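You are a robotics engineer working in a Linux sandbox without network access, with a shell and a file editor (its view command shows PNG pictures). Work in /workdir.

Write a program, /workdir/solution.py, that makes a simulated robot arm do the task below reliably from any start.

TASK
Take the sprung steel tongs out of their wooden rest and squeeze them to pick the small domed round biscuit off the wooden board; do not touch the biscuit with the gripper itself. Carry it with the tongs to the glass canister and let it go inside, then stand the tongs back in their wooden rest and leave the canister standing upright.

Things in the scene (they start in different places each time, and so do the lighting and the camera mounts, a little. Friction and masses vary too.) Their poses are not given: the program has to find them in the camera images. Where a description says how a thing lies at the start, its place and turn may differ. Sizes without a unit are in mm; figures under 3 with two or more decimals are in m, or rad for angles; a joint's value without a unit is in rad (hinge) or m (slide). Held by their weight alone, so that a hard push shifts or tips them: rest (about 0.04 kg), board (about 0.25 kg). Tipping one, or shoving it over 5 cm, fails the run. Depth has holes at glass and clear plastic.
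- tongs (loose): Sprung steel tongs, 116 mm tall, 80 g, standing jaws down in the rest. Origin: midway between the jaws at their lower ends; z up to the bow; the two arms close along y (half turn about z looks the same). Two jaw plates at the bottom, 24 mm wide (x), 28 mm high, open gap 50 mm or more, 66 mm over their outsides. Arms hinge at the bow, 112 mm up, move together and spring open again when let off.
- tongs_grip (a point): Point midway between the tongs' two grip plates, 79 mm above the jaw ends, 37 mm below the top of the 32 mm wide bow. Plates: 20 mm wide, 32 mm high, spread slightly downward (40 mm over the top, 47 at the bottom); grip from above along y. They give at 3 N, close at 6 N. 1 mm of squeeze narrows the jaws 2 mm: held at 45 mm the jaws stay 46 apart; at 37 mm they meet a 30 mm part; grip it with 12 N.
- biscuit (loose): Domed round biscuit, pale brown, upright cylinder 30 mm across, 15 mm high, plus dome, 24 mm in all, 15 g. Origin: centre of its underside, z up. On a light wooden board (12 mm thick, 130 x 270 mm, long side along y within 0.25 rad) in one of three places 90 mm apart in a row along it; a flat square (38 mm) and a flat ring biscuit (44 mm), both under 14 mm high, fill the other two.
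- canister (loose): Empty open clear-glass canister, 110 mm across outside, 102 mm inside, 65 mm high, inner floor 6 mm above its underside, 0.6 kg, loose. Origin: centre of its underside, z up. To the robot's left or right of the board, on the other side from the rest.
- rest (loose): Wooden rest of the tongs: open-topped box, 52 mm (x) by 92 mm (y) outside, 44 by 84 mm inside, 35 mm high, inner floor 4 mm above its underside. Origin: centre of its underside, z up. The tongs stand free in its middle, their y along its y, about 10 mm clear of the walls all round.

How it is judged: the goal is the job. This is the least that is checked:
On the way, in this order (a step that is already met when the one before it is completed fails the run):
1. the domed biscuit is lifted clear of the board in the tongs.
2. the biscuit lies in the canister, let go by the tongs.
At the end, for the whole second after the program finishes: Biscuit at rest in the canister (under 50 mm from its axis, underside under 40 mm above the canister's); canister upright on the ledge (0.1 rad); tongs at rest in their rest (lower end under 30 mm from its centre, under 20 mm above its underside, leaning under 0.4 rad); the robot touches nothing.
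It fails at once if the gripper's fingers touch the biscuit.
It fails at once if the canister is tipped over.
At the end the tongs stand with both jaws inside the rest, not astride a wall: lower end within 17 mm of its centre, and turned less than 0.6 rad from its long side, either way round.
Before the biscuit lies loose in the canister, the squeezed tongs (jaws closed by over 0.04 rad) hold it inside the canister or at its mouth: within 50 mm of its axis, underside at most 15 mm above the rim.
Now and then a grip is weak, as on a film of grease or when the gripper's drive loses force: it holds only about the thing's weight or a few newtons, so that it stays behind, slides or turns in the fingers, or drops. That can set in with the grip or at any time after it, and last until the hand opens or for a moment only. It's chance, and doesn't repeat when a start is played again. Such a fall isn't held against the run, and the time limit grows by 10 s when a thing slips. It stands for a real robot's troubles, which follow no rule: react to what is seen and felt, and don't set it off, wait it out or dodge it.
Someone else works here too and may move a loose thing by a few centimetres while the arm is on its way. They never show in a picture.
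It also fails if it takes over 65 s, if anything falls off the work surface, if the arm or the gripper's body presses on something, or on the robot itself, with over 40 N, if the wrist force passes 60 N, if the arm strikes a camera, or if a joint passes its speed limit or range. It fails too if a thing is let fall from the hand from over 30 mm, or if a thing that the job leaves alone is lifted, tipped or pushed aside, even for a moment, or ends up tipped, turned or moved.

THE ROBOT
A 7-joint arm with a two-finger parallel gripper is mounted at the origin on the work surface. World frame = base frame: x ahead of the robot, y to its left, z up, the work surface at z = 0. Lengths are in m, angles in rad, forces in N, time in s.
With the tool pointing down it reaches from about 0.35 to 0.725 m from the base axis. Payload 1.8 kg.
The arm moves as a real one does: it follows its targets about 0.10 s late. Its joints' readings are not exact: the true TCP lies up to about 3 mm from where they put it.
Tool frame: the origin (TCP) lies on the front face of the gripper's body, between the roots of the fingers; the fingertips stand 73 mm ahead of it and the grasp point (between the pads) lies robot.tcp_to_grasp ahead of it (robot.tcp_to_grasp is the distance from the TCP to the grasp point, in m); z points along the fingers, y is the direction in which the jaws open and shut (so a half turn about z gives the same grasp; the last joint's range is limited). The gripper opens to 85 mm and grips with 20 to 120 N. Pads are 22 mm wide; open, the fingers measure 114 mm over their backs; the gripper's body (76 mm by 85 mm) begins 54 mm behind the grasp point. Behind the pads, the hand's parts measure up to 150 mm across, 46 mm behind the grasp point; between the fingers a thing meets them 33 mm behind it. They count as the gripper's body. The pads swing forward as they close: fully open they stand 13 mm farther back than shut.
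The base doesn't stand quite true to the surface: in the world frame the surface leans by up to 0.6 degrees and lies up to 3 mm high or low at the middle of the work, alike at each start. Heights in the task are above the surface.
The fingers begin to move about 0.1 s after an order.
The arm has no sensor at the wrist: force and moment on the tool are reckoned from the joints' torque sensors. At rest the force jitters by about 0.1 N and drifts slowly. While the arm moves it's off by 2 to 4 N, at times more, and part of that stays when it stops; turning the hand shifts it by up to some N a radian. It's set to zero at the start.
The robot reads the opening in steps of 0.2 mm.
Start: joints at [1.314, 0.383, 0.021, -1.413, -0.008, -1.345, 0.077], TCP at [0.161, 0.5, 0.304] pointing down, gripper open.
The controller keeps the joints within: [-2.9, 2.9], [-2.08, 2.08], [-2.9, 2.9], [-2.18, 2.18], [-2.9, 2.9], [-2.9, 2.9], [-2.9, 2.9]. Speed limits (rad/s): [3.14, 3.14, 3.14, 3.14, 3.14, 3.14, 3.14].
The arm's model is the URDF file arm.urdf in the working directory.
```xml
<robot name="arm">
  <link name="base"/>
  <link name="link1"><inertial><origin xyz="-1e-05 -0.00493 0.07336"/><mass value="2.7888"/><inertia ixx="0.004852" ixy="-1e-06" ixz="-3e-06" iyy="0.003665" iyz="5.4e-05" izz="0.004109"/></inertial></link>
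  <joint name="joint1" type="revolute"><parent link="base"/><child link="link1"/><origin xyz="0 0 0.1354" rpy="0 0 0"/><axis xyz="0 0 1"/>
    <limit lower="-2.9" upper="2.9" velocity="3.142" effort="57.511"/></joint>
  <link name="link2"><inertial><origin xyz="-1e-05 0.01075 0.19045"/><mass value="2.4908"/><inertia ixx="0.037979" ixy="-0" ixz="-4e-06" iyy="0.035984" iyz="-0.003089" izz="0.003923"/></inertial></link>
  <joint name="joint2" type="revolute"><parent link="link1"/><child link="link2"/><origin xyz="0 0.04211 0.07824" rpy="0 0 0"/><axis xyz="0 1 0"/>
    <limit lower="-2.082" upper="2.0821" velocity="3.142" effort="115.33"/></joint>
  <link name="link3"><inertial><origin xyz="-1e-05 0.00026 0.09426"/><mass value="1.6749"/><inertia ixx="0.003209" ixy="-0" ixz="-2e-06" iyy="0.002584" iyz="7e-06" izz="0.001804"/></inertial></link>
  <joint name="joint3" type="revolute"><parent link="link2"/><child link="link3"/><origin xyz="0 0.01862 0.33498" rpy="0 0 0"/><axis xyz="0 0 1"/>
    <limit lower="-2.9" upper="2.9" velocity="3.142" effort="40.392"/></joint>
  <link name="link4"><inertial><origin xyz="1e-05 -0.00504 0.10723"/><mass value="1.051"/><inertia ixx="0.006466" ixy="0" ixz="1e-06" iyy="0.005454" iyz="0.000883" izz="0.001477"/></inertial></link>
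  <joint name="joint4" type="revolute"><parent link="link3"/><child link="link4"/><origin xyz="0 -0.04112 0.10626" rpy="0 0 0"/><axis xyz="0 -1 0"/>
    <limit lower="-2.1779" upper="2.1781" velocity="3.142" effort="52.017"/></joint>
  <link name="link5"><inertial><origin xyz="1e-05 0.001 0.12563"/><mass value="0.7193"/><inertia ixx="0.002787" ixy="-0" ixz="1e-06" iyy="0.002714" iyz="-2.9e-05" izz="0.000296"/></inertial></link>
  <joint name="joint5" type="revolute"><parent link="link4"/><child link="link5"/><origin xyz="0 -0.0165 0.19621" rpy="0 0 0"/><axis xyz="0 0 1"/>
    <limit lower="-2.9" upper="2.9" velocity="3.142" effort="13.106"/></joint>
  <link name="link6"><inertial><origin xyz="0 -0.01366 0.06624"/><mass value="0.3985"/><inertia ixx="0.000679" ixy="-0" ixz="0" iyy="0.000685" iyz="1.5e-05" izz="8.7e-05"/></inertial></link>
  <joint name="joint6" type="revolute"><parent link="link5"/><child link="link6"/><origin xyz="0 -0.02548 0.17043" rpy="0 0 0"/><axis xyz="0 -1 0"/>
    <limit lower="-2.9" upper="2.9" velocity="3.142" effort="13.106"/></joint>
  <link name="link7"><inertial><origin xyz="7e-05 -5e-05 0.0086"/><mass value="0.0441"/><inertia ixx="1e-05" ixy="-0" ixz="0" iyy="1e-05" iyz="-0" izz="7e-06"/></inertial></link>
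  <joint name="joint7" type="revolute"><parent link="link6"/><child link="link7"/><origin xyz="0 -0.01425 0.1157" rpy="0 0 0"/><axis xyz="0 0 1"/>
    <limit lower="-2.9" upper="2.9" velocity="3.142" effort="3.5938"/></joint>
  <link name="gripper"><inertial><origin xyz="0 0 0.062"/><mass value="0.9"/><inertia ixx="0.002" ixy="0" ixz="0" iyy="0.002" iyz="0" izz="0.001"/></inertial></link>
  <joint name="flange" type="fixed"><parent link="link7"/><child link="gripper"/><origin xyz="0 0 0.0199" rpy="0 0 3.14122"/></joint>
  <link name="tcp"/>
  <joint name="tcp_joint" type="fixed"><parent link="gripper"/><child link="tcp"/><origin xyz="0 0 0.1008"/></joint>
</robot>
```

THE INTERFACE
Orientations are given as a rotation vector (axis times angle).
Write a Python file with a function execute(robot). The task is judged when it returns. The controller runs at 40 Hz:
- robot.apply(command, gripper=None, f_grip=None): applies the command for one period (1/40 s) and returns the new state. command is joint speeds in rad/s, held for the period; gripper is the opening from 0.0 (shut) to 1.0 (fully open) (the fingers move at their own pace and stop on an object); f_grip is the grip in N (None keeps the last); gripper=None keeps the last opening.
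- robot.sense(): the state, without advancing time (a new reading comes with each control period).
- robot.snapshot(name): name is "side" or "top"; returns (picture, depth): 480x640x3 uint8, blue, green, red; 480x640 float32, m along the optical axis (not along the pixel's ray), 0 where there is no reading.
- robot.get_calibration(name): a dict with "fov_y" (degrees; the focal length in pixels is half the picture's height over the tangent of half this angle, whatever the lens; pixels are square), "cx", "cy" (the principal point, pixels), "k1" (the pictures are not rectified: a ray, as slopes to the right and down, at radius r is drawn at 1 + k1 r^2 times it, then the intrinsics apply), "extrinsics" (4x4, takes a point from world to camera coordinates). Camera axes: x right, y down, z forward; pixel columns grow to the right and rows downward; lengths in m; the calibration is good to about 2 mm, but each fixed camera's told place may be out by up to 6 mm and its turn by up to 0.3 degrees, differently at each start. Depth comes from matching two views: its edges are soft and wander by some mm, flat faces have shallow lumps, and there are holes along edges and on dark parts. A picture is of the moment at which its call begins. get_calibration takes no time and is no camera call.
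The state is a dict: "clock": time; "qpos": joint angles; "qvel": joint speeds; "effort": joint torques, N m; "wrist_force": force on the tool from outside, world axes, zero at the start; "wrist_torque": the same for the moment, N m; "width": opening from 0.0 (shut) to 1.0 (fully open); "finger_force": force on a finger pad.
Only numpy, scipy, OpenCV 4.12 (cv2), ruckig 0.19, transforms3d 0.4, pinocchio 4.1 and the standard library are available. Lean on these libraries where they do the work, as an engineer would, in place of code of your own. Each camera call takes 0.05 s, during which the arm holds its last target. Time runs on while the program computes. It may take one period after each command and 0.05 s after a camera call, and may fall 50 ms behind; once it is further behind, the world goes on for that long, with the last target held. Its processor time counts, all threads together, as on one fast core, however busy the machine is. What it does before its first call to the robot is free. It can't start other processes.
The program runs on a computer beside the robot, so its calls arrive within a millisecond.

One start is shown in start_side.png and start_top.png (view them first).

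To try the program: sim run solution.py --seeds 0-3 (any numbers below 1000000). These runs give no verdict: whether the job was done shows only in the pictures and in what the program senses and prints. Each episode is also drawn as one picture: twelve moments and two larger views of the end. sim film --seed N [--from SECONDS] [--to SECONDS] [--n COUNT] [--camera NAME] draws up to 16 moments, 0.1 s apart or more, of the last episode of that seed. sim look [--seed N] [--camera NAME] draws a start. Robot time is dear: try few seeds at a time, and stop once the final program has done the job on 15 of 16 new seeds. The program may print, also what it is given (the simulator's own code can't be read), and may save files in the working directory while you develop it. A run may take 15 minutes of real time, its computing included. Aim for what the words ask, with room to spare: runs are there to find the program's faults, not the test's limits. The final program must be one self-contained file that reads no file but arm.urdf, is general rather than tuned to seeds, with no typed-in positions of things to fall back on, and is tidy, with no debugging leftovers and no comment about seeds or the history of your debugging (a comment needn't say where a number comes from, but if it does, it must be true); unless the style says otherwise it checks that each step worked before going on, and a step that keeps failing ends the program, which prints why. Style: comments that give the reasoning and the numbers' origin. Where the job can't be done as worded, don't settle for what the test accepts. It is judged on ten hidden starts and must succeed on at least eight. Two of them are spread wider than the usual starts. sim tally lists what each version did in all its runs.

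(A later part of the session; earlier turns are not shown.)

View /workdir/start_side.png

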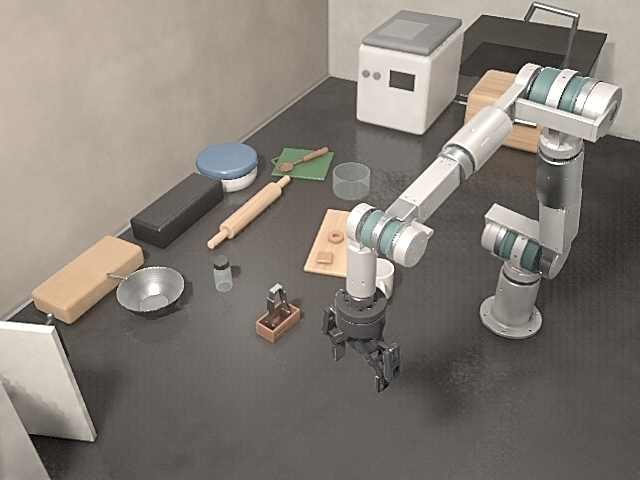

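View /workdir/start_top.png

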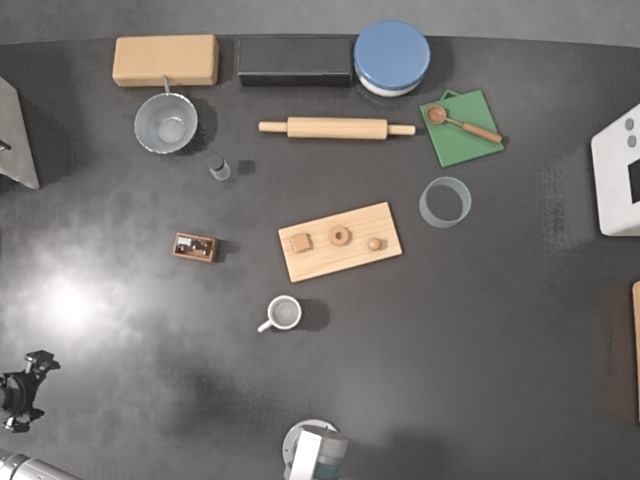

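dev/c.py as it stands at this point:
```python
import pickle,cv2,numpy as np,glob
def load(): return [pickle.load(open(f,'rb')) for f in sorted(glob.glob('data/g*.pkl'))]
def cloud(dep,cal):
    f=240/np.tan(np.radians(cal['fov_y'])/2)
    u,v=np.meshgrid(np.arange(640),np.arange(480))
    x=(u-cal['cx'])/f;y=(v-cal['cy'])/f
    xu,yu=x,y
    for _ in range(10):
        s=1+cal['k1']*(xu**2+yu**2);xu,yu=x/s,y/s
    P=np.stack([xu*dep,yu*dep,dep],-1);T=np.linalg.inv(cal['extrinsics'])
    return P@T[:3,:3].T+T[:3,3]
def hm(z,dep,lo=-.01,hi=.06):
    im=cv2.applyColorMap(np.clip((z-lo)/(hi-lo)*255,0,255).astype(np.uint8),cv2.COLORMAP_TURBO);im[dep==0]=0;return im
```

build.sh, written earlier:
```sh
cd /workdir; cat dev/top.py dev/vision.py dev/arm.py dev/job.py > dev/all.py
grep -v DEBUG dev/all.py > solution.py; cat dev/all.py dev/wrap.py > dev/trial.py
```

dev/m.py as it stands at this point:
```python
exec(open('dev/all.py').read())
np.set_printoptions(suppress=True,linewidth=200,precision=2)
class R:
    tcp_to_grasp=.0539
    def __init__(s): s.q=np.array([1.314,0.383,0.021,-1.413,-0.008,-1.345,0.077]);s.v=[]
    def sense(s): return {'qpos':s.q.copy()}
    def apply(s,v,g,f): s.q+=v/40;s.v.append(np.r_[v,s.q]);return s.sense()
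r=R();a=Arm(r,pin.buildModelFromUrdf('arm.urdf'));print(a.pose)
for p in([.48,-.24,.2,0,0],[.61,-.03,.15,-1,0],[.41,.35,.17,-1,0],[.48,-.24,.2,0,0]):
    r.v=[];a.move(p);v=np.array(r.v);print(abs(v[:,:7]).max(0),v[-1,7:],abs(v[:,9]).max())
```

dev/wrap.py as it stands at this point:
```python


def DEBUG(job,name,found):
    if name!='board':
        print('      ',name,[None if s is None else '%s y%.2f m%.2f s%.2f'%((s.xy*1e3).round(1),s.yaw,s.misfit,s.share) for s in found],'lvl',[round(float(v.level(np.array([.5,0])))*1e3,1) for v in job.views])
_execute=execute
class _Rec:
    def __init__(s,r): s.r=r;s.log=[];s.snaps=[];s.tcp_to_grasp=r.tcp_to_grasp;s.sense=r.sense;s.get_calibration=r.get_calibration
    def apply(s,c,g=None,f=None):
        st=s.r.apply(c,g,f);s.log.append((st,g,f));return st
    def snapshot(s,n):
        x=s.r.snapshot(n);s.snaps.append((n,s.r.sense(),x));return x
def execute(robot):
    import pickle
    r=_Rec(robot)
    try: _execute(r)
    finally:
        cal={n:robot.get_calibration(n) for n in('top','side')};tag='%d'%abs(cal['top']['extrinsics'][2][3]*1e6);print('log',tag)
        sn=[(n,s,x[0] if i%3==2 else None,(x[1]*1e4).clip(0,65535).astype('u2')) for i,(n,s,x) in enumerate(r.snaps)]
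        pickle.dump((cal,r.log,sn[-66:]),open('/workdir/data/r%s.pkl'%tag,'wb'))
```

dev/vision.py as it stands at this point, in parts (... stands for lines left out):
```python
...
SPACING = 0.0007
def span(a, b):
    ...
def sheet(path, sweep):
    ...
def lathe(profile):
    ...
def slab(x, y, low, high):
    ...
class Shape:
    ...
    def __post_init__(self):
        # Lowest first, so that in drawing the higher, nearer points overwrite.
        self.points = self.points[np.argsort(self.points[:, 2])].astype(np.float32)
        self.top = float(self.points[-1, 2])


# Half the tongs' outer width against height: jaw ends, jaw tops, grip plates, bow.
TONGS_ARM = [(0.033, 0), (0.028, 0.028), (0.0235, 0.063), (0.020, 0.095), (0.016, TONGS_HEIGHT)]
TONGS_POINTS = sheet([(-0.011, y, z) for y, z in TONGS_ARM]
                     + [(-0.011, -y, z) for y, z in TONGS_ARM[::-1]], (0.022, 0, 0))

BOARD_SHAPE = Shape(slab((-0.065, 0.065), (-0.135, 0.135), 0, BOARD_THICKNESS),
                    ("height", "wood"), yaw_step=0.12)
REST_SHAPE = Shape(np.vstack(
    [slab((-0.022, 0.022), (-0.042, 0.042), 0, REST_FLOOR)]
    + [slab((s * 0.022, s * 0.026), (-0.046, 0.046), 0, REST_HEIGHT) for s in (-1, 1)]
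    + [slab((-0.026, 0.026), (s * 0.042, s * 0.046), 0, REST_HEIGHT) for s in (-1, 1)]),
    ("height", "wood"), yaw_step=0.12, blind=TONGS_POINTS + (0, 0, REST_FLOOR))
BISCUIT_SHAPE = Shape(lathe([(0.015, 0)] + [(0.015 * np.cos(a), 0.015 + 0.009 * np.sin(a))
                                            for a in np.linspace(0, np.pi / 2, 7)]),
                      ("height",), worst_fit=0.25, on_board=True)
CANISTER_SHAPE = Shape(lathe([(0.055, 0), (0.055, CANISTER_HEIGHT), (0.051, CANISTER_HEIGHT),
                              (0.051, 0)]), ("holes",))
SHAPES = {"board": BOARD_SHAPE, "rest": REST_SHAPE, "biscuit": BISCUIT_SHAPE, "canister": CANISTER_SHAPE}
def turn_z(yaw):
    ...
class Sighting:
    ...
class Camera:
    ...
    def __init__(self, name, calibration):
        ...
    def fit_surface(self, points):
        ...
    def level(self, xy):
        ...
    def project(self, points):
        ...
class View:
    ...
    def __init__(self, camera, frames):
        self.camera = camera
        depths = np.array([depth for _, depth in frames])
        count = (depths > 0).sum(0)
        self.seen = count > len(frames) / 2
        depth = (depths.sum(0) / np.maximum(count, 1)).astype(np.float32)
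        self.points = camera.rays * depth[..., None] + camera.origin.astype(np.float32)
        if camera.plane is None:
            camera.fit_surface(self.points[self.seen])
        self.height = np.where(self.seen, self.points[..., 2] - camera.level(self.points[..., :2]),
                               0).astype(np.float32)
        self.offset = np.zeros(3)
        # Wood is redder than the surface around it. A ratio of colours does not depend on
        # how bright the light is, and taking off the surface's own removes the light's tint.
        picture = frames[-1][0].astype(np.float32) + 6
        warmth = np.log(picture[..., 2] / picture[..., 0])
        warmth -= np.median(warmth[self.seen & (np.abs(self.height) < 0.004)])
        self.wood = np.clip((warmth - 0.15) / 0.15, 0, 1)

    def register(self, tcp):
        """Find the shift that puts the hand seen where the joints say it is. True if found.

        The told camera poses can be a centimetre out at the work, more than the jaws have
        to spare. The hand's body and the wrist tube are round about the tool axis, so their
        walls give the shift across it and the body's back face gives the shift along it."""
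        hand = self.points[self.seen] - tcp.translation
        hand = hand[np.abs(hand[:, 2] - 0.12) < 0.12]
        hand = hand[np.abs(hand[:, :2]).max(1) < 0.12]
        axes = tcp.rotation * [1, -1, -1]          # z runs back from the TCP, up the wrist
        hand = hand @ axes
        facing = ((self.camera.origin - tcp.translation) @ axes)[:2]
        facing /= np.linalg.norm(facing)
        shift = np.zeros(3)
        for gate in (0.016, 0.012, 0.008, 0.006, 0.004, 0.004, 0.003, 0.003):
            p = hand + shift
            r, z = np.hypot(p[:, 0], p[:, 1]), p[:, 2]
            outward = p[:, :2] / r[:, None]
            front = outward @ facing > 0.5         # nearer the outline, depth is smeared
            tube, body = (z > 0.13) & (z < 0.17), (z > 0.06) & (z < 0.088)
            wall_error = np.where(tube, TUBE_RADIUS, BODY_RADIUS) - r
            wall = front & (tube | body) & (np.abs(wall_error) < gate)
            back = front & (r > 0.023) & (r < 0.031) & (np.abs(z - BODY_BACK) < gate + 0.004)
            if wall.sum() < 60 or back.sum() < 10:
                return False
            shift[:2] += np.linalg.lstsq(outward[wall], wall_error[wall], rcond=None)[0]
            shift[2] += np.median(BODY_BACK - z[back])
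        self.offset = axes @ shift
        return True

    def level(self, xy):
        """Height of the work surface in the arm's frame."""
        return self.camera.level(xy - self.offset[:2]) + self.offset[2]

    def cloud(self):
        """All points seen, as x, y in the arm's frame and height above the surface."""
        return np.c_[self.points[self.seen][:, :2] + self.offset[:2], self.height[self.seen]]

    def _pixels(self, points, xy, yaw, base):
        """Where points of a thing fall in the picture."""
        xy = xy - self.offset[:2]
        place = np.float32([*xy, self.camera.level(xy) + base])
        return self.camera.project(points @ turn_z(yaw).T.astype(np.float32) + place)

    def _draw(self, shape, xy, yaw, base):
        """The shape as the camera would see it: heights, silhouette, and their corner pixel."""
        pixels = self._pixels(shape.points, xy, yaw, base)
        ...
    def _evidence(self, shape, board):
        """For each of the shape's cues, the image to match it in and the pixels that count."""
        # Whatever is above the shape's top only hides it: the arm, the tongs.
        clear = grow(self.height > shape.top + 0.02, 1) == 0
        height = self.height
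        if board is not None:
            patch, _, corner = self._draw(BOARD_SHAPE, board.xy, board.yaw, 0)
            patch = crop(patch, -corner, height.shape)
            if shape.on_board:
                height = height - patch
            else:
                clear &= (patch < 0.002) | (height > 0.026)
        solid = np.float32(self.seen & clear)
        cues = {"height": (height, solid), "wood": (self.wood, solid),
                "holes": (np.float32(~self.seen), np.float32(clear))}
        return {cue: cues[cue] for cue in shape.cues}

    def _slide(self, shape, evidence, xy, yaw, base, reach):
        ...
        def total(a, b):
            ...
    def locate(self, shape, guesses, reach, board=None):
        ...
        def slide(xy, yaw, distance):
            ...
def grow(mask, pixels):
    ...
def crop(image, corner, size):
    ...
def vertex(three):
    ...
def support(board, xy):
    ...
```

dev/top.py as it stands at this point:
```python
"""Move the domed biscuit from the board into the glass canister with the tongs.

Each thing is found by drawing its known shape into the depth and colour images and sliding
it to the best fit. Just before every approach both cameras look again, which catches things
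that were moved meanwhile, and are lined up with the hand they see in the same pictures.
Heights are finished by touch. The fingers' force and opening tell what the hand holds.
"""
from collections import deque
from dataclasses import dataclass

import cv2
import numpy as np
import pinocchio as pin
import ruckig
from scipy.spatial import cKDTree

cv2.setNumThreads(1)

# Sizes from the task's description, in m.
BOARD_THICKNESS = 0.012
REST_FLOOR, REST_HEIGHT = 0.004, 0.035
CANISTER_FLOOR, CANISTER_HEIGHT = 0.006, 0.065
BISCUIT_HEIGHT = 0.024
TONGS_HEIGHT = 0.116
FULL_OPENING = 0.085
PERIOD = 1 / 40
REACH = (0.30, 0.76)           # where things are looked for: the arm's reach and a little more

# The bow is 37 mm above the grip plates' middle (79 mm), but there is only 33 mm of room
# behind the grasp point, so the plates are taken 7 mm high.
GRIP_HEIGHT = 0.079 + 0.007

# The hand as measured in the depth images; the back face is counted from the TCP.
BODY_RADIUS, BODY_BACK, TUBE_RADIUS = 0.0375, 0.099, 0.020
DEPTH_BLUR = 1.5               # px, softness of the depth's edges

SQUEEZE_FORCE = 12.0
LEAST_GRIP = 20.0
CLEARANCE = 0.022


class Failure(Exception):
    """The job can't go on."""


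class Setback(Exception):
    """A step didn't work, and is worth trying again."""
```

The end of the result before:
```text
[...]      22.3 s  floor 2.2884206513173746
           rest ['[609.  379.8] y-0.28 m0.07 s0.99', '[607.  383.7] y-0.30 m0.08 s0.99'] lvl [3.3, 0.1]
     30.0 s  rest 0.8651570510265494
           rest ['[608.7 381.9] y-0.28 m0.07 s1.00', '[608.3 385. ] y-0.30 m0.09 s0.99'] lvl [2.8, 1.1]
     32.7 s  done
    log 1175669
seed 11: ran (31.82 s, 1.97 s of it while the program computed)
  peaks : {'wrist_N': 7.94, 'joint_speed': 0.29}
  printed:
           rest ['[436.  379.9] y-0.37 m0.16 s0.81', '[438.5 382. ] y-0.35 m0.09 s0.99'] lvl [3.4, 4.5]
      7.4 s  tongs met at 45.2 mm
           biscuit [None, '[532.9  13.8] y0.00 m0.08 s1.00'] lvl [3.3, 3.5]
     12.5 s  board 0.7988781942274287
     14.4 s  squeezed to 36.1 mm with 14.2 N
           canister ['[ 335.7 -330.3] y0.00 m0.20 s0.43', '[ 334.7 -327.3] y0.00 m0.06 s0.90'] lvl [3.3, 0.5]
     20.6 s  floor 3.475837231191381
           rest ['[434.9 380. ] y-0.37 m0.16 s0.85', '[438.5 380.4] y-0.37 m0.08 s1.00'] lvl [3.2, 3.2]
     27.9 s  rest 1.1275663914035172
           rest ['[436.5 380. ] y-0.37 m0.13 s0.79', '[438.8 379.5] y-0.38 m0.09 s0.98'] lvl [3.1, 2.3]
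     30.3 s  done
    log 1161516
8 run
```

```bash
cd /workdir; cat > dev/rep.py <<'E'
import pickle,glob
exec(open('dev/all.py').read())
np.set_printoptions(suppress=True,linewidth=200,precision=1)
model=pin.buildModelFromUrdf('arm.urdf');data=model.createData()
def fk(q):
    pin.framesForwardKinematics(model,data,q);return data.oMf[model.getFrameId('tcp')].copy()
def looks(tag):
    cal,log,sn=pickle.load(open('data/r%s.pkl'%tag,'rb'));C=[Camera(n,cal[n]) for n in('top','side')];out=[]
    for i in range(0,len(sn),6):
        T=fk(sn[i][1]['qpos']);V=[]
        for c,g in zip(C,(sn[i:i+3],sn[i+3:i+6])):
            v=View(c,[(g[2][2],x[3].astype('f4')/1e4) for x in g]);v.ok=v.register(T);v.pic=g[2][2];V.append(v)
        out.append((T,V))
    return out
def tile(v,xy,z=.02,n=70,hi=.05):
    c=v._pixels(np.zeros((1,3)),xy,0,z)[0].astype(int)-n//2
    H=cv2.applyColorMap(np.uint8(np.clip((v.height+.005)/hi,0,1)*255),cv2.COLORMAP_TURBO);H[~v.seen]=0
    return [cv2.resize(crop(I,c,(n,n)),(280,280),interpolation=cv2.INTER_NEAREST) for I in(v.pic,H,cv2.cvtColor(np.uint8(v.wood*255),8))],c
E
cat > dev/m.py <<'E'
exec(open('dev/rep.py').read())
rows=[]
for tag,k,sh in(('1150490',2,BISCUIT_SHAPE),('1143586',2,BISCUIT_SHAPE),('1175669',2,BISCUIT_SHAPE),('1130594',1,REST_SHAPE),('1130594',4,REST_SHAPE),('1150318',1,REST_SHAPE)):
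    L=looks(tag);T,V=L[k];row=[]
    print(tag,[[(v.offset*1e3) for v in V] for T,V in L])
    for v in V:
        t,c=tile(v,T.translation[:2]);row+=t
        if sh is REST_SHAPE:
            s=v.locate(sh,[Sighting(T.translation[:2],0)],.02)
            if s:
                h,sil,c0=v._draw(sh,s.xy,s.yaw,0);S=cv2.resize(crop(sil,c-c0,(70,70)),None,fx=4,fy=4)
                for I in t:cv2.drawContours(I,cv2.findContours(np.uint8(S>.5),0,1)[0],-1,(0,255,0))
    rows.append(np.hstack(row))
cv2.imwrite('pics/a.png',np.vstack(rows))
E
python dev/m.py
```

View /workdir/pics/a.png

```text
1150490 [[array([-0.2,  1.1, -1.6]), array([ 5. ,  3.9, -4.7])], [array([-1.1,  2.5, -1.8]), array([ 6.3,  4.9, -3.8])], [array([ 0.2,  0.2, -0.9]), array([ 5.4,  2.5, -6.9])]]
1143586 [[array([-1. ,  1.6, -1.9]), array([ 0. , -0. , -0.5])], [array([0., 0., 0.]), array([-3.2,  0.1, -0.8])], [array([ 2.6, -2.5, -2.9]), array([2.2, 1.7, 3.4])], [array([ 2.1,  0. , -1.8]), array([ 0.8,  0.7, -1.2])], [array([0., 0., 0.]), array([-1.8, -1.2, -1.6])], [array([0., 0., 0.]), array([-0.9, -0.6,  0.6])]]
1175669 [[array([-3.4,  2.9, -5. ]), array([ 1.8, -5.9,  0.2])], [array([-0.4,  1.8, -4.5]), array([ 1.3, -7.4,  3.5])], [array([ 2.6,  1.3, -2.7]), array([ 2.7, -4.3,  2.1])], [array([0., 0., 0.]), array([ 1.5, -8.2,  4.9])], [array([ 0.3,  1.8, -3.4]), array([ 0.8, -7.9,  2.5])], [array([-0. ,  4.5, -4. ]), array([ 1.8, -6.4,  3.4])]]
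1130594 [[array([4.8, 2.5, 2.2]), array([ 0.7, -3.9, -2.9])], [array([0., 0., 0.]), array([-4.2, -8. , -6. ])], [array([3.8, 1.5, 1.9]), array([ 0.7, -6. , -5.2])], [array([2.8, 0.4, 3.3]), array([ 0.2, -6.2, -4.6])], [array([0., 0., 0.]), array([ -3.9, -10.3,  -5.6])], [array([0., 0., 0.]), array([-1.6, -7.3, -6.6])]]
1130594 [[array([4.8, 2.5, 2.2]), array([ 0.7, -3.9, -2.9])], [array([0., 0., 0.]), array([-4.2, -8. , -6. ])], [array([3.8, 1.5, 1.9]), array([ 0.7, -6. , -5.2])], [array([2.8, 0.4, 3.3]), array([ 0.2, -6.2, -4.6])], [array([0., 0., 0.]), array([ -3.9, -10.3,  -5.6])], [array([0., 0., 0.]), array([-1.6, -7.3, -6.6])]]
1150318 [[array([-8.4, -3.4, -1.5]), array([-1.9, -2. , 10.8])], [array([-2.6, -8.2, -3.4]), array([-4.8, -0.5, 13.6])], [array([-6.6, -3.3, -0.4]), array([-4.2, -2.1, 14.2])], [array([-5.4, -3.5, -1. ]), array([-5.1, -0.8, 11.8])], [array([-5.3, -3. , -1.7]), array([-3.2, -3.8, 11.3])], [array([-4.4, -7.1, -3.7]), array([-2.7,  0.4, 12.2])], [array([-1.5, -6.1, -1.5]), array([-6.3, -0.9, 12.9])]]
```

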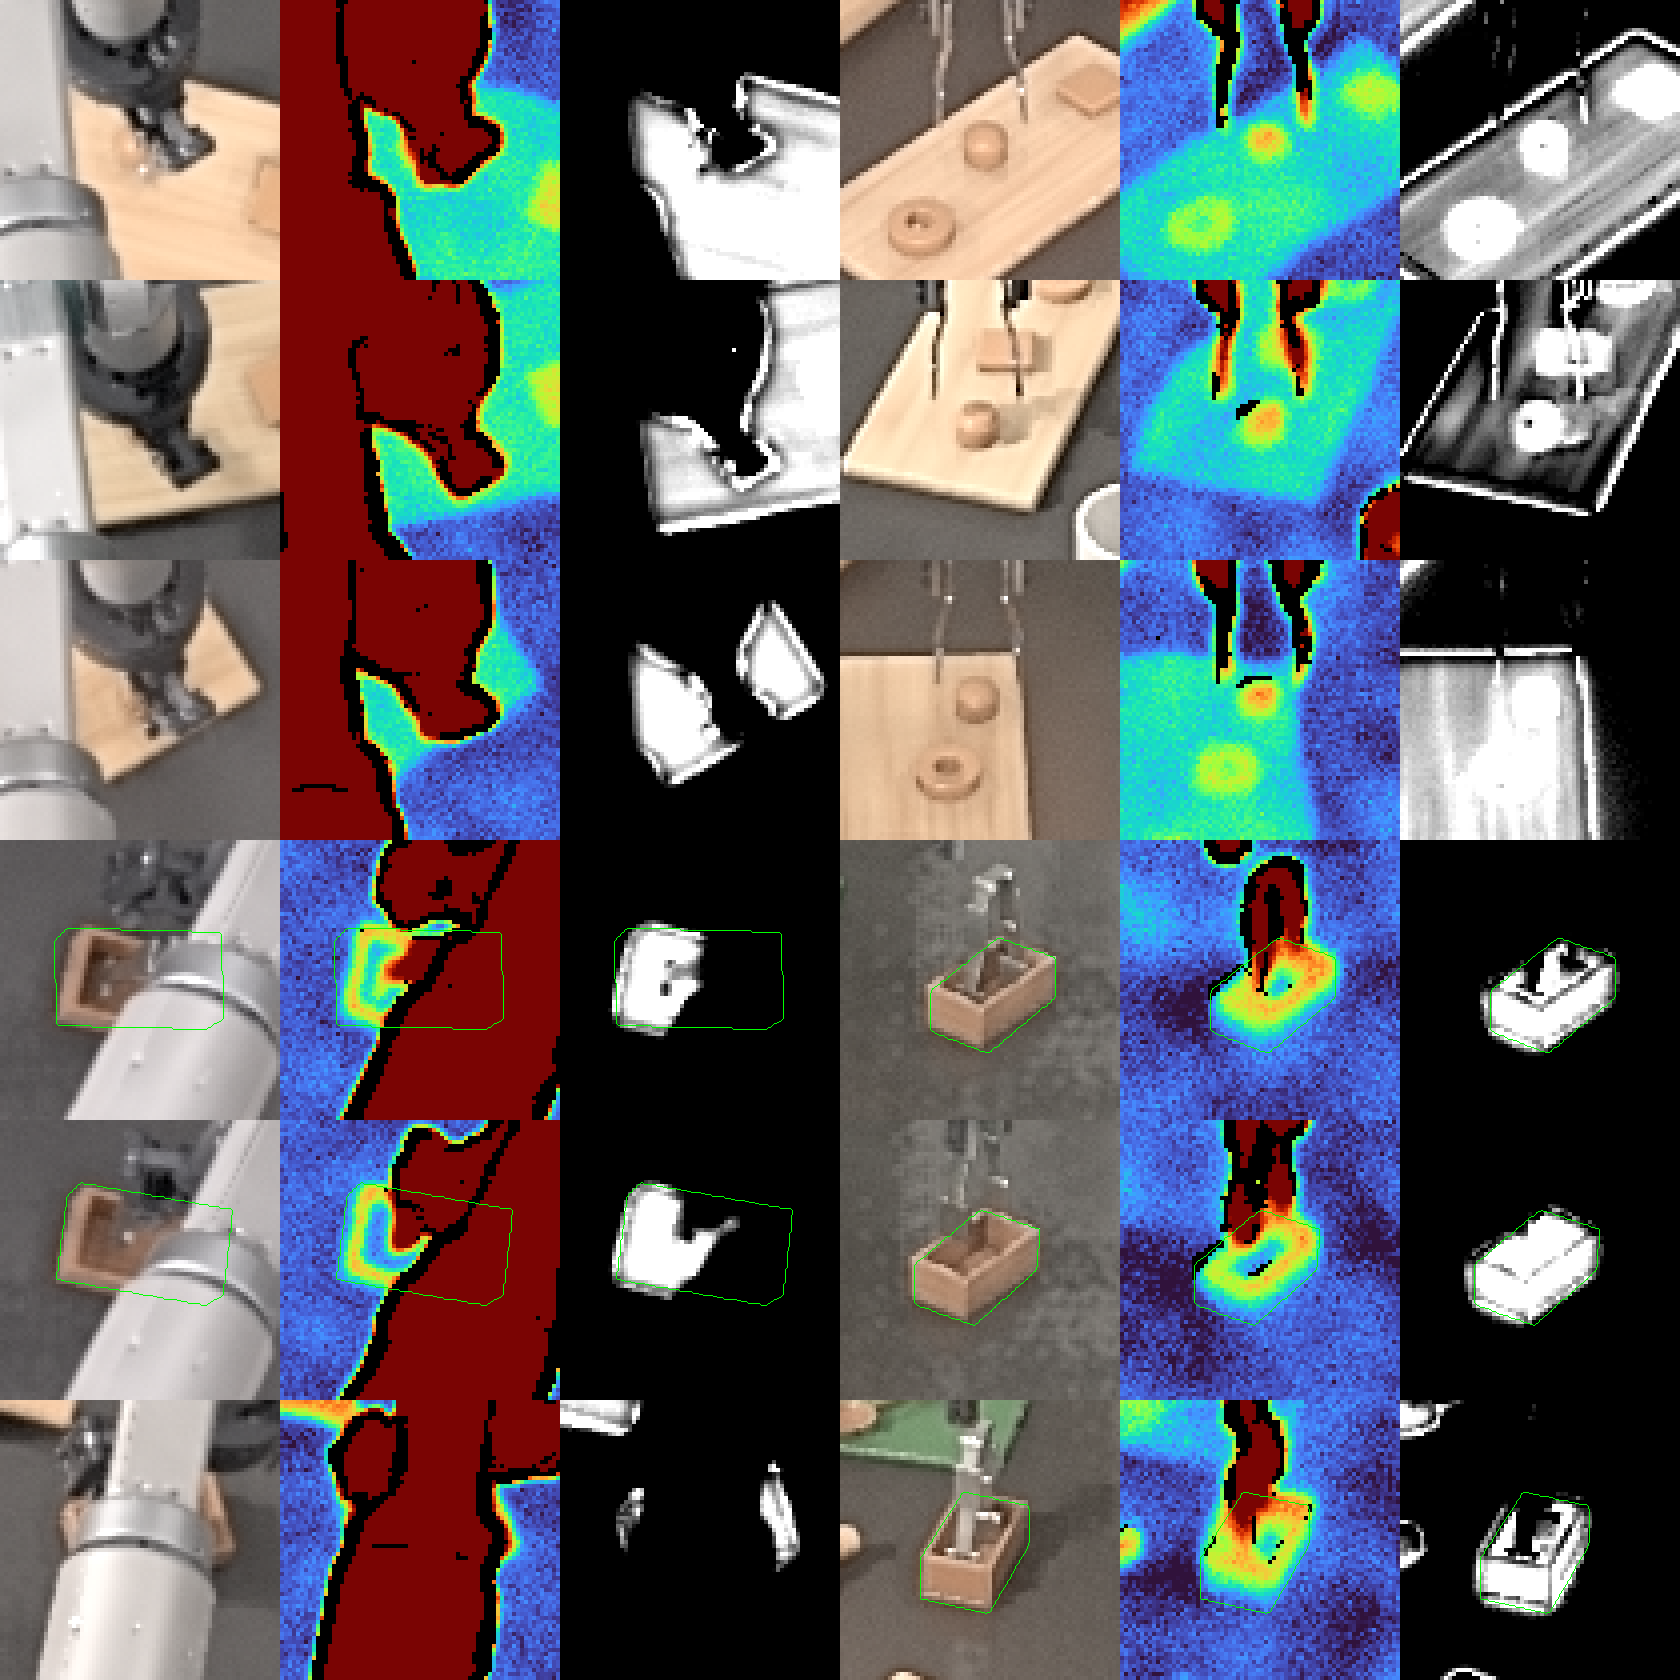

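```bash
cd /workdir; rm data/r321579.pkl; cat > dev/m.py <<'E'
exec(open('dev/rep.py').read())
tiles=[]
for f in sorted(glob.glob('data/r*.pkl')):
  L=looks(f[6:-4]);print(f)
  for ci in (0,1):
    out=[]
    for T,V in L:
        v=V[ci]
        if not v.ok: continue
        d=v.camera.origin-T.translation;u=np.array([-d[1],d[0],0]);u/=np.linalg.norm(u)
        s=np.arange(-.04,.0401,.0005);z=np.arange(.10,.20,.0005)
        P=T.translation-v.offset-z[:,None,None]*T.rotation[:,2]+s[None,:,None]*u
        px=v.camera.project(P).astype('f4');I=cv2.remap(v.pic.astype('f4'),px[...,0],px[...,1],cv2.INTER_CUBIC)
        if ci or len(out)<3: tiles.append((ci,np.uint8(I.clip(0,255))[::-1]))
        g=np.log(I[(z>.125)&(z<.15)].mean(2).clip(1)+20);e=(g[:,4:]-g[:,:-4]).mean(0);ss=s[2:-2]
        l=ss[np.argmax(e*(abs(ss+.021)<.008))];r=ss[np.argmax(-e*(abs(ss-.021)<.008))]
        out.append('%5.1f>%5.1f(%4.1f)'%(v.offset@u*1e3,(v.offset@u-(l+r)/2)*1e3,(r-l)*500))
    print('  ',ci,*out)
t=[x for c,x in tiles if c][:48]+[x for c,x in tiles if not c][:24]
cv2.imwrite('pics/a.png',np.vstack([np.hstack(t[i:i+12]) for i in range(0,len(t)-11,12)]))
from c import load
for blur in (1.,1.5,2,2.5,3):
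  DEPTH_BLUR=blur;o=[]
  for d in load()[1:9]:
    V=[View(Camera(n,d[n+'_cal']),d[n]) for n in('top','side')];BOARD_SHAPE.cues=('height',);BISCUIT_SHAPE.worst_fit=1
    b=V[0].locate(BOARD_SHAPE,everywhere(),.07);s=V[0].locate(BISCUIT_SHAPE,everywhere(),.07,b);b2=V[1].locate(BOARD_SHAPE,[b],.05);s2=V[1].locate(BISCUIT_SHAPE,[s],.03,b2 or b)
    o.append([s.misfit,s2.misfit,b.misfit,b2.misfit if b2 else 1])
  print(blur,np.mean(o,0)*100)
E
python dev/m.py
```

View /workdir/pics/a.png

```text
data/r1130594.pkl
   0   5.3> 10.0(21.3)   1.4>  1.9(21.5)   2.3>  4.3(22.0)
   1   1.0>  4.0(19.5)   7.1>  8.3(16.8)   2.6>  4.1(21.5)   4.0>  6.3(19.8)   7.7> 10.4(15.8)   4.4>  7.2(15.8)
data/r1143586.pkl
   0  -0.6> -1.6(21.5)   2.9>  0.4(20.5)   1.5>  1.8(18.3)
   1  -0.0> -1.0(22.5)   2.9>  1.9(16.0)  -2.7>  1.3(22.0)  -1.1>  0.9(22.0)   2.1>  3.1(16.0)   1.1>  2.6(16.5)
data/r1147192.pkl
   0   4.4> 43.4( 0.0)   5.4>  9.4(17.0)   0.1>  1.6(21.5)   3.5>  0.8(21.8)   4.9>  3.9(22.0)   5.0>  3.5(22.5)
   1  -0.5>  0.0(21.5)   2.6>  1.4(21.8)  -0.2> -0.5(21.8)  -3.4> -1.7(19.8)   2.5>  1.0(21.5)   0.7>  1.2(22.0)
data/r1150318.pkl
   0  -9.0> -8.2(21.8)   8.4>  6.2(22.3)   0.4>  0.6(21.3)  -2.0> -1.0(15.0)  -2.3> -4.1(20.8)   8.4>  5.6(22.3)   6.1>  6.1(22.5)
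   1   2.5> -0.5(25.0)   4.4>  8.2(22.8)   4.7>  5.7(24.0)   4.4>  5.6(21.8)   4.9>  6.7(22.3)   2.2>  8.2(22.0)   6.0>  7.7(21.3)
data/r1150422.pkl
   0   1.0>  0.7(21.8)   2.6>  2.3(22.3)  -1.3> -3.3(18.5)  -1.0> -4.5(18.5)   2.9>  2.4(22.0)   2.3>  2.1(22.3)
   1  -1.0> -2.0(20.0)   0.9>  1.2(21.8)   1.0>  2.5(22.0)   3.1>  7.1(18.5)   0.5>  1.3(21.8)   0.9>  1.2(21.8)
data/r1150490.pkl
   0   0.2> 39.2( 0.0)  -2.4> -2.1(21.8)  -0.1> -1.4(21.8)
   1  -6.1> -2.6(23.5)  -7.9> -6.4(21.5)  -5.9> -4.9(21.5)
data/r1161516.pkl
   0   8.0>  6.8(21.8)   5.7>  6.7(21.0)   2.7>  2.7(21.5)   4.6>  6.4(20.8)   5.6>  7.1(21.0)
   1   3.6>  1.6(22.5)   4.2>  4.2(21.5)   5.8>  6.3(21.5)   7.7> 12.5(19.8)   4.2>  4.0(21.8)   4.4>  4.2(21.8)
data/r1175669.pkl
   0  -2.4> 10.3(26.3)  -1.4> -1.6(21.8)  -0.9> -0.4(21.5)  -0.9> -1.6(21.8)  -2.7> -1.7(21.5)
   1   0.4> -0.8(19.8)   4.1>  4.1(21.5)  -0.0>  4.2(21.8)   1.3>  6.3(19.0)   4.8>  3.8(21.5)   3.1>  4.1(21.5)
1.0 [ 4.5 10.  11.5 16.3]
1.5 [ 4.3  8.9 11.4 16.3]
2 [ 5.9 10.2 11.6 16.5]
2.5 [ 9.4 13.9 12.  17.1]
3 [12.5 16.3 12.6 17.9]
```

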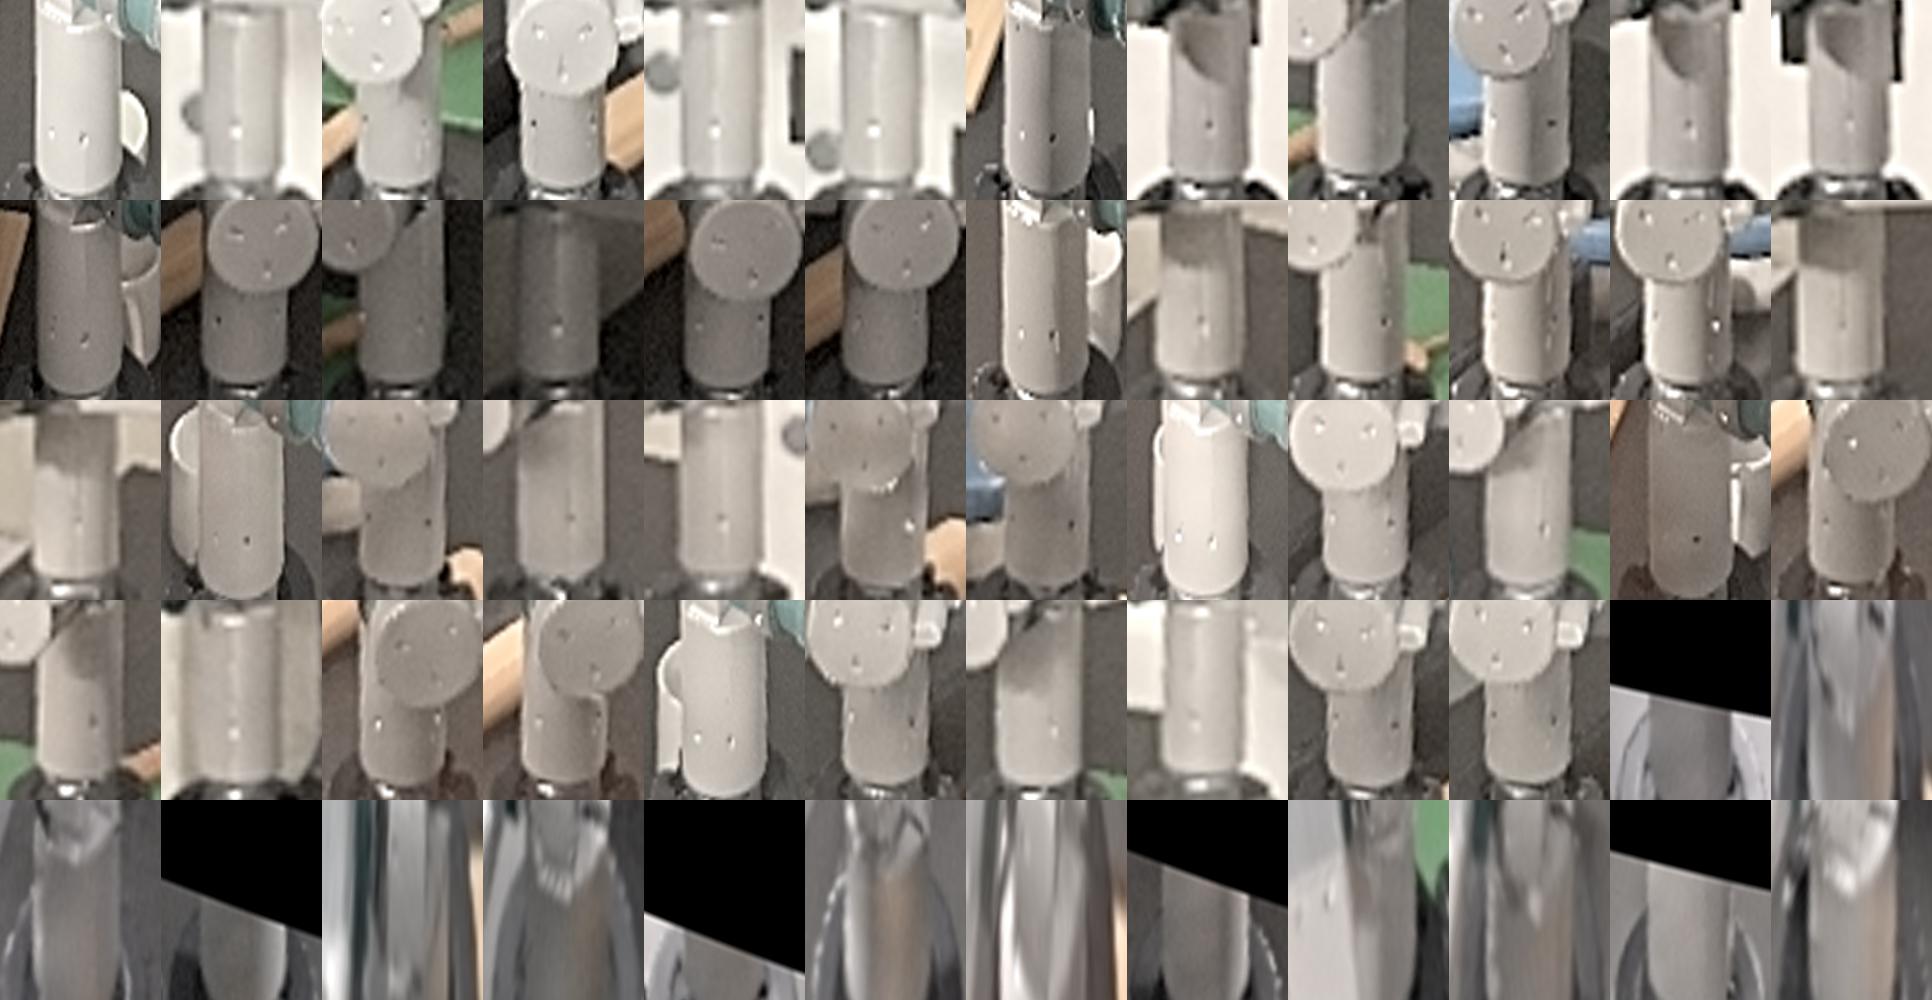

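```bash
cd /workdir; python - <<'E'
s=open('dev/vision.py').read()
s=s.replace('''        picture = frames[-1][0].astype(np.float32) + 6
        warmth = np.log(picture[..., 2] / picture[..., 0])
        warmth -= np.median(warmth[self.seen & (np.abs(self.height) < 0.004)])
        self.wood = np.clip((warmth - 0.15) / 0.15, 0, 1)
''','''        self.picture = frames[-1][0].astype(np.float32)
        self.warmth = np.log((self.picture[..., 2] + 6) / (self.picture[..., 0] + 6))
        self.warmth -= np.median(self.warmth[self.seen & (np.abs(self.height) < 0.004)])
''')
s=s.replace('''        self.offset = axes @ shift
        return True
''','''        self.offset = axes @ shift
        self._line_up_tube(tcp, axes @ [-facing[1], facing[0], 0])
        return True

    def _line_up_tube(self, tcp, across):
        """Refine the shift across the line of sight: depth puts the wrist tube to about 2 mm,
        its two edges in the colour picture to about half a millimetre."""
        shifts = np.arange(-0.006, 0.0061, 0.00025)
        axis = tcp.translation - self.offset - np.outer(np.arange(0.125, 0.15, 0.002), tcp.rotation[:, 2])

        def colour(distance):
            pixels = np.float32(self.camera.project(axis[:, None] + np.outer(shifts + distance, across)))
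            return cv2.remap(self.picture, pixels, None, cv2.INTER_CUBIC, borderMode=cv2.BORDER_REPLICATE)

        left, right = (np.abs(colour(edge - 0.001) - colour(edge + 0.001)).mean((0, 2))
                       for edge in (-TUBE_OUTLINE, TUBE_OUTLINE))
        best = np.argmax(left * right)
        if min(left[best], right[best]) > 6 and 0 < best < len(shifts) - 1:
            self.offset -= shifts[best] * across
''')
s=s.replace('''        height = self.height
        if board''','''        height, crust = self.height, self.warmth
        if board''')
s=s.replace('''            patch, _, corner = self._draw(BOARD_SHAPE, board.xy, board.yaw, 0)
            patch = crop(patch, -corner, height.shape)
            if shape.on_board:
                height = height - patch
''','''            patch, silhouette, corner = self._draw(BOARD_SHAPE, board.xy, board.yaw, 0)
            patch, silhouette = (crop(a, -corner, height.shape) for a in (patch, silhouette))
            bare = (silhouette == 1) & self.seen & (height < BOARD_THICKNESS + 0.006)
            if shape.on_board and bare.any():
                # The biscuit is both higher and redder than the board.
                height = height - patch
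                height = height - silhouette * np.median(height[bare])
                crust = crust - grow(silhouette > 0, 2) * np.median(crust[bare])
''')
s=s.replace('''"wood": (self.wood, solid),
''','''"wood": (np.clip((self.warmth - 0.15) / 0.15, 0, 1), solid),
                "crust": (np.clip((crust - 0.04) / 0.08, 0, 1), solid),
''')
s=s.replace('("height",), worst_fit=0.25','("height", "crust"), worst_fit=0.25')
s=s.replace('''BOARD_THICKNESS),
                    ("height", "wood")''','''BOARD_THICKNESS),
                    ("height", "pale wood")''').replace('''                "crust": (''','''                "pale wood": (np.clip((self.warmth - 0.07) / 0.08, 0, 1), solid),
                "crust": (''')
open('dev/vision.py','w').write(s)
s=open('dev/top.py').read()
s=s.replace("DEPTH_BLUR = 1.5 ","TUBE_OUTLINE = 0.0217          # the tube's radius in the colour pictures, which are sharper\nDEPTH_BLUR = 1.3 ")
open('dev/top.py','w').write(s)
E
sh dev/build.sh; sed -i 's/v.wood\*255/np.clip(v.warmth*2,0,1)*255/' dev/rep.py
cat > dev/m.py <<'E'
exec(open('dev/rep.py').read())
f=lambda s:'%-30s'%('None' if s is None else '%s %.2f m%.2f s%.2f'%(s.xy*1e3,s.yaw,s.misfit,s.share))
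BISCUIT_SHAPE.worst_fit=.6
for fn in sorted(glob.glob('data/r*.pkl')):
  L=looks(fn[6:-4]);top=L[0][1][0];print(fn)
  for ci in(0,1):
    for i,(T,V) in enumerate(L):
        if not V[ci].ok: V[ci].offset=L[i-1][1][ci].offset
    print('   ',*[V[ci].offset*1e3 for T,V in L])
  b=top.locate(BOARD_SHAPE,everywhere(),.07);s=top.locate(BISCUIT_SHAPE,everywhere(),.07,b);r=top.locate(REST_SHAPE,everywhere([-.4,0,.4]),.07,b)
  for k in(0,1,2):
    o=[]
    for v in L[k][1]:
        bb=v.locate(BOARD_SHAPE,[b],.07);ss=v.locate(BISCUIT_SHAPE,[s],.02,bb or b)
        oth=[v.locate(BISCUIT_SHAPE,[Sighting(s.xy+d*turn_z(b.yaw)[:2,1])],.04,bb or b) for d in(-.18,-.09,.09,.18)]
        o+=['B%.2f'%bb.misfit if bb else 'B----',f(ss),'oth %.2f |'%min([x.misfit for x in oth if x and np.linalg.norm(x.xy-s.xy)>.02]+[1])]
    print('  ',k,*o)
  print('   rest',f(r),*[f(v.locate(REST_SHAPE,[r],.03,b)) for v in L[1][1]],f(L[2][1][0].locate(REST_SHAPE,[r],.03,b)))
E
python dev/m.py
```

```text
data/r1130594.pkl
    [5.1 2.6 2.2] [5.1 2.6 2.2] [4.  1.3 1.9] [ 4.5 -0.6  3.3] [ 4.5 -0.6  3.3] [ 4.5 -0.6  3.3]
    [-0.2 -4.3 -2.9] [-3.7 -7.8 -6. ] [-0.4 -6.7 -5.2] [ 0.  -6.4 -4.6] [ -5.  -10.8  -5.6] [-3.4 -8.1 -6.6]
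   0 B0.09 [477.1 163.3] 0.00 m0.10 s1.00 oth 0.47 | B0.11 [473.7 165.7] 0.00 m0.09 s1.00 oth 0.29 |
   1 B0.10 [476.8 162.9] 0.00 m0.11 s1.00 oth 0.46 | B0.12 [469.4 162.4] 0.00 m0.10 s1.00 oth 0.29 |
   2 B0.10 None                           oth 0.45 | B0.12 [473.6 162.9] 0.00 m0.08 s1.00 oth 0.58 |
   rest [ 530.3 -356.7] -0.21 m0.07 s1.00 [ 542.4 -354.9] 0.05 m0.21 s0.40 [ 519.9 -353. ] -0.15 m0.14 s0.98 [ 528.8 -356.7] -0.25 m0.07 s1.00
data/r1143586.pkl
    [-2.   1.3 -1.9] [-2.   1.3 -1.9] [ 3.  -5.5 -2.9] [ 0.   2.2 -1.8] [ 0.   2.2 -1.8] [ 0.   2.2 -1.8]
    [ 1.4  0.6 -0.6] [-2.2  0.5 -0.8] [-1.4 -0.3  3.4] [-0.6 -0.3 -1.2] [-2.5 -1.5 -1.6] [-1.6 -0.9  0.6]
   0 B0.09 [472.5  35.7] 0.00 m0.07 s1.00 oth 0.54 | B0.13 [474.4  37.5] 0.00 m0.15 s1.00 oth 0.27 |
   1 B0.10 [472.4  35.9] 0.00 m0.10 s1.00 oth 0.57 | B0.12 [470.5  37.4] 0.00 m0.14 s1.00 oth 0.29 |
   2 B0.10 None                           oth 0.53 | B0.13 [472.   36.7] 0.00 m0.13 s0.94 oth 0.41 |
   rest [ 389.1 -218.4] -0.16 m0.11 s0.99 None                           [ 391.8 -214.9] -0.13 m0.13 s1.00 [ 394.1 -225.8] -0.17 m0.13 s1.00
data/r1147192.pkl
    [ 2.   1.7 -0.1] [ 6.   0.9 -1.2] [ 3.9  0.  -2. ] [ 2.8 -5.8 -3.2] [ 4.8  1.  -0.9] [ 5.6  1.1 -0.6]
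    [ 0.5 -0.5 -0.7] [-2.   0.4  1.3] [-1.5  3.2 -1.8] [ 0.5  6.1 -4.1] [-2.8  1.7 -0.3] [-1.3  0.1 -1.3]
   0 B0.13 [469.6  51.9] 0.00 m0.05 s1.00 oth 0.50 | B0.12 [474.1  48.3] 0.00 m0.13 s1.00 oth 0.35 |
   1 B0.15 [473.9  51.4] 0.00 m0.15 s1.00 oth 0.58 | B0.12 [472.3  49.5] 0.00 m0.11 s1.00 oth 0.31 |
   2 B0.15 None                           oth 0.54 | B0.14 [471.7  52.7] 0.00 m0.10 s1.00 oth 0.32 |
   rest [450.1 364.5] -0.09 m0.16 s0.99 [454.  364.1] -0.09 m0.18 s0.89 [449.6 362.7] -0.14 m0.14 s0.99 [452.2 362.8] -0.08 m0.16 s1.00
data/r1150318.pkl
    [-7.4 -3.1 -1.5] [-1.6 -6.5 -3.4] [-6.5 -3.5 -0.4] [-5.4 -3.5 -1. ] [-7.1 -1.6 -1.7] [-3.4 -5.4 -3.7] [-1.9 -6.8 -1.5]
    [-2.3 -2.2 10.9] [-7.8 -2.1 13.6] [-6.6 -3.5 14.2] [-6.  -1.6 11.8] [-4.2 -4.6 11.3] [-7.7 -2.3 12.2] [-8.1 -1.8 12.9]
   0 B0.09 [556.6 109.8] 0.00 m0.15 s1.00 oth 0.47 | B0.13 [559.6 114.1] 0.00 m0.19 s1.00 oth 0.33 |
   1 B0.09 [562.4 106.3] 0.00 m0.19 s1.00 oth 0.48 | B0.14 [552.6 114.3] 0.00 m0.20 s1.00 oth 0.31 |
   2 B0.08 None                           oth 0.41 | B0.14 [554.7 113.3] 0.00 m0.17 s1.00 oth 0.30 |
   rest [ 618.  -194.7] 0.20 m0.11 s1.00 None                           [ 615.7 -189.5] 0.17 m0.21 s0.98 [ 618.9 -195.6] 0.18 m0.13 s1.00
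data/r1150422.pkl
    [ 1.1 -1.3  3.3] [ 2.6 -0.6  5.5] [ 3.2 -0.1  7.1] [ 4.  -0.9  5.5] [ 2.2 -1.1  5.2] [ 2.7 -0.1  5. ]
    [-0.1  2.1  5.1] [-1.5  0.5  7.1] [-3.4  1.5  9.9] [-4.4 -0.8  8.2] [-2.   0.5  6.8] [-2.8  2.2  6.4]
   0 B0.10 [530. -70.] 0.00 m0.15 s1.00   oth 0.43 | B0.15 [534.5 -65.2] 0.00 m0.19 s1.00 oth 0.29 |
   1 B0.10 [531.4 -69.4] 0.00 m0.09 s1.00 oth 0.33 | B0.13 [533.  -66.8] 0.00 m0.19 s1.00 oth 0.29 |
   2 B0.11 [515.2 -62.8] 0.00 m0.54 s0.41 oth 0.23 | B0.14 [530.8 -65.8] 0.00 m0.12 s0.99 oth 0.25 |
   rest [532.6 251.1] -0.36 m0.09 s1.00 [533.2 251.5] -0.35 m0.08 s0.89 [533.3 255.2] -0.34 m0.08 s1.00 [535.  252.8] -0.36 m0.10 s1.00
data/r1150490.pkl
    [-2.1  0.6 -1.6] [-1.1  2.5 -1.8] [-0.   1.4 -0.9]
    [ 0.7  2.  -4.6] [ 5.1  3.9 -3.8] [ 4.8  2.1 -6.9]
   0 B0.10 [593.9  61. ] 0.00 m0.08 s1.00 oth 0.51 | B0.15 [587.9  62.7] 0.00 m0.08 s1.00 oth 0.23 |
   1 B0.10 [594.9  62.6] 0.00 m0.09 s1.00 oth 0.51 | B0.15 [591.9  65. ] 0.00 m0.09 s1.00 oth 0.23 |
   2 B0.12 None                           oth 0.50 | B0.16 [591.1  64.9] 0.00 m0.14 s1.00 oth 0.27 |
   rest [579.8 368.6] 0.25 m0.04 s1.00 [581.1 370.5] 0.23 m0.06 s1.00 [578.6 372.4] 0.24 m0.08 s0.99 [581.7 370. ] 0.25 m0.04 s1.00
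data/r1161516.pkl
    [ 6.6  2.7 -3.9] [ 7.3 -0.3 -2. ] [ 5.5 -2.1 -2.3] [ 5.5 -2.1 -2.3] [ 6.7 -0.2 -2.1] [ 7.7  0.3 -2.1]
    [-2.1  0.2 -4.5] [-3.6 -2.1 -1.8] [-5.3 -2.9 -3. ] [-9.  -1.1 -5.6] [-2.7 -3.  -3. ] [-2.6 -3.1 -3.8]
   0 B0.10 [533.5  14. ] 0.00 m0.10 s1.00 oth 0.45 | B0.18 [535.   17.5] 0.00 m0.14 s1.00 oth 0.26 |
   1 B0.10 [534.4  11. ] 0.00 m0.11 s1.00 oth 0.45 | B0.18 [534.4  14.9] 0.00 m0.13 s1.00 oth 0.26 |
   2 B0.11 None                           oth 0.49 | B0.21 [532.3  13.9] 0.00 m0.15 s1.00 oth 0.28 |
   rest [436.9 381.9] -0.36 m0.07 s1.00 [437.2 379.3] -0.37 m0.16 s0.81 [438.7 381.8] -0.35 m0.09 s0.99 [435.7 377.9] -0.37 m0.09 s1.00
data/r1175669.pkl
    [-2.5  3.1 -5. ] [-0.6  2.  -4.5] [ 2.6  1.1 -2.7] [ 2.6  1.1 -2.7] [-0.5  2.4 -3.4] [ 0.8  4.  -4. ]
    [ 1.3 -6.1  0.2] [ 1.3 -7.4  3.5] [-0.7 -6.5  2.1] [-0.4 -8.8  4.9] [ 1.4 -7.4  2.5] [ 1.3 -6.9  3.4]
   0 B0.11 [598.2  24.7] 0.00 m0.11 s1.00 oth 0.36 | B0.17 [598.1  27.7] 0.00 m0.28 s0.97 oth 0.33 |
   1 B0.11 [600.2  23.7] 0.00 m0.09 s1.00 oth 0.37 | B0.16 [598.1  25. ] 0.00 m0.25 s1.00 oth 0.32 |
   2 B0.15 None                           oth 0.46 | B0.18 [596.   27.6] 0.00 m0.24 s0.98 oth 0.32 |
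   rest [606.4 380.6] -0.27 m0.07 s1.00 [608.5 379.9] -0.29 m0.06 s0.98 [607.5 383.7] -0.28 m0.08 s1.00 [611.5 379. ] -0.26 m0.08 s0.99
```

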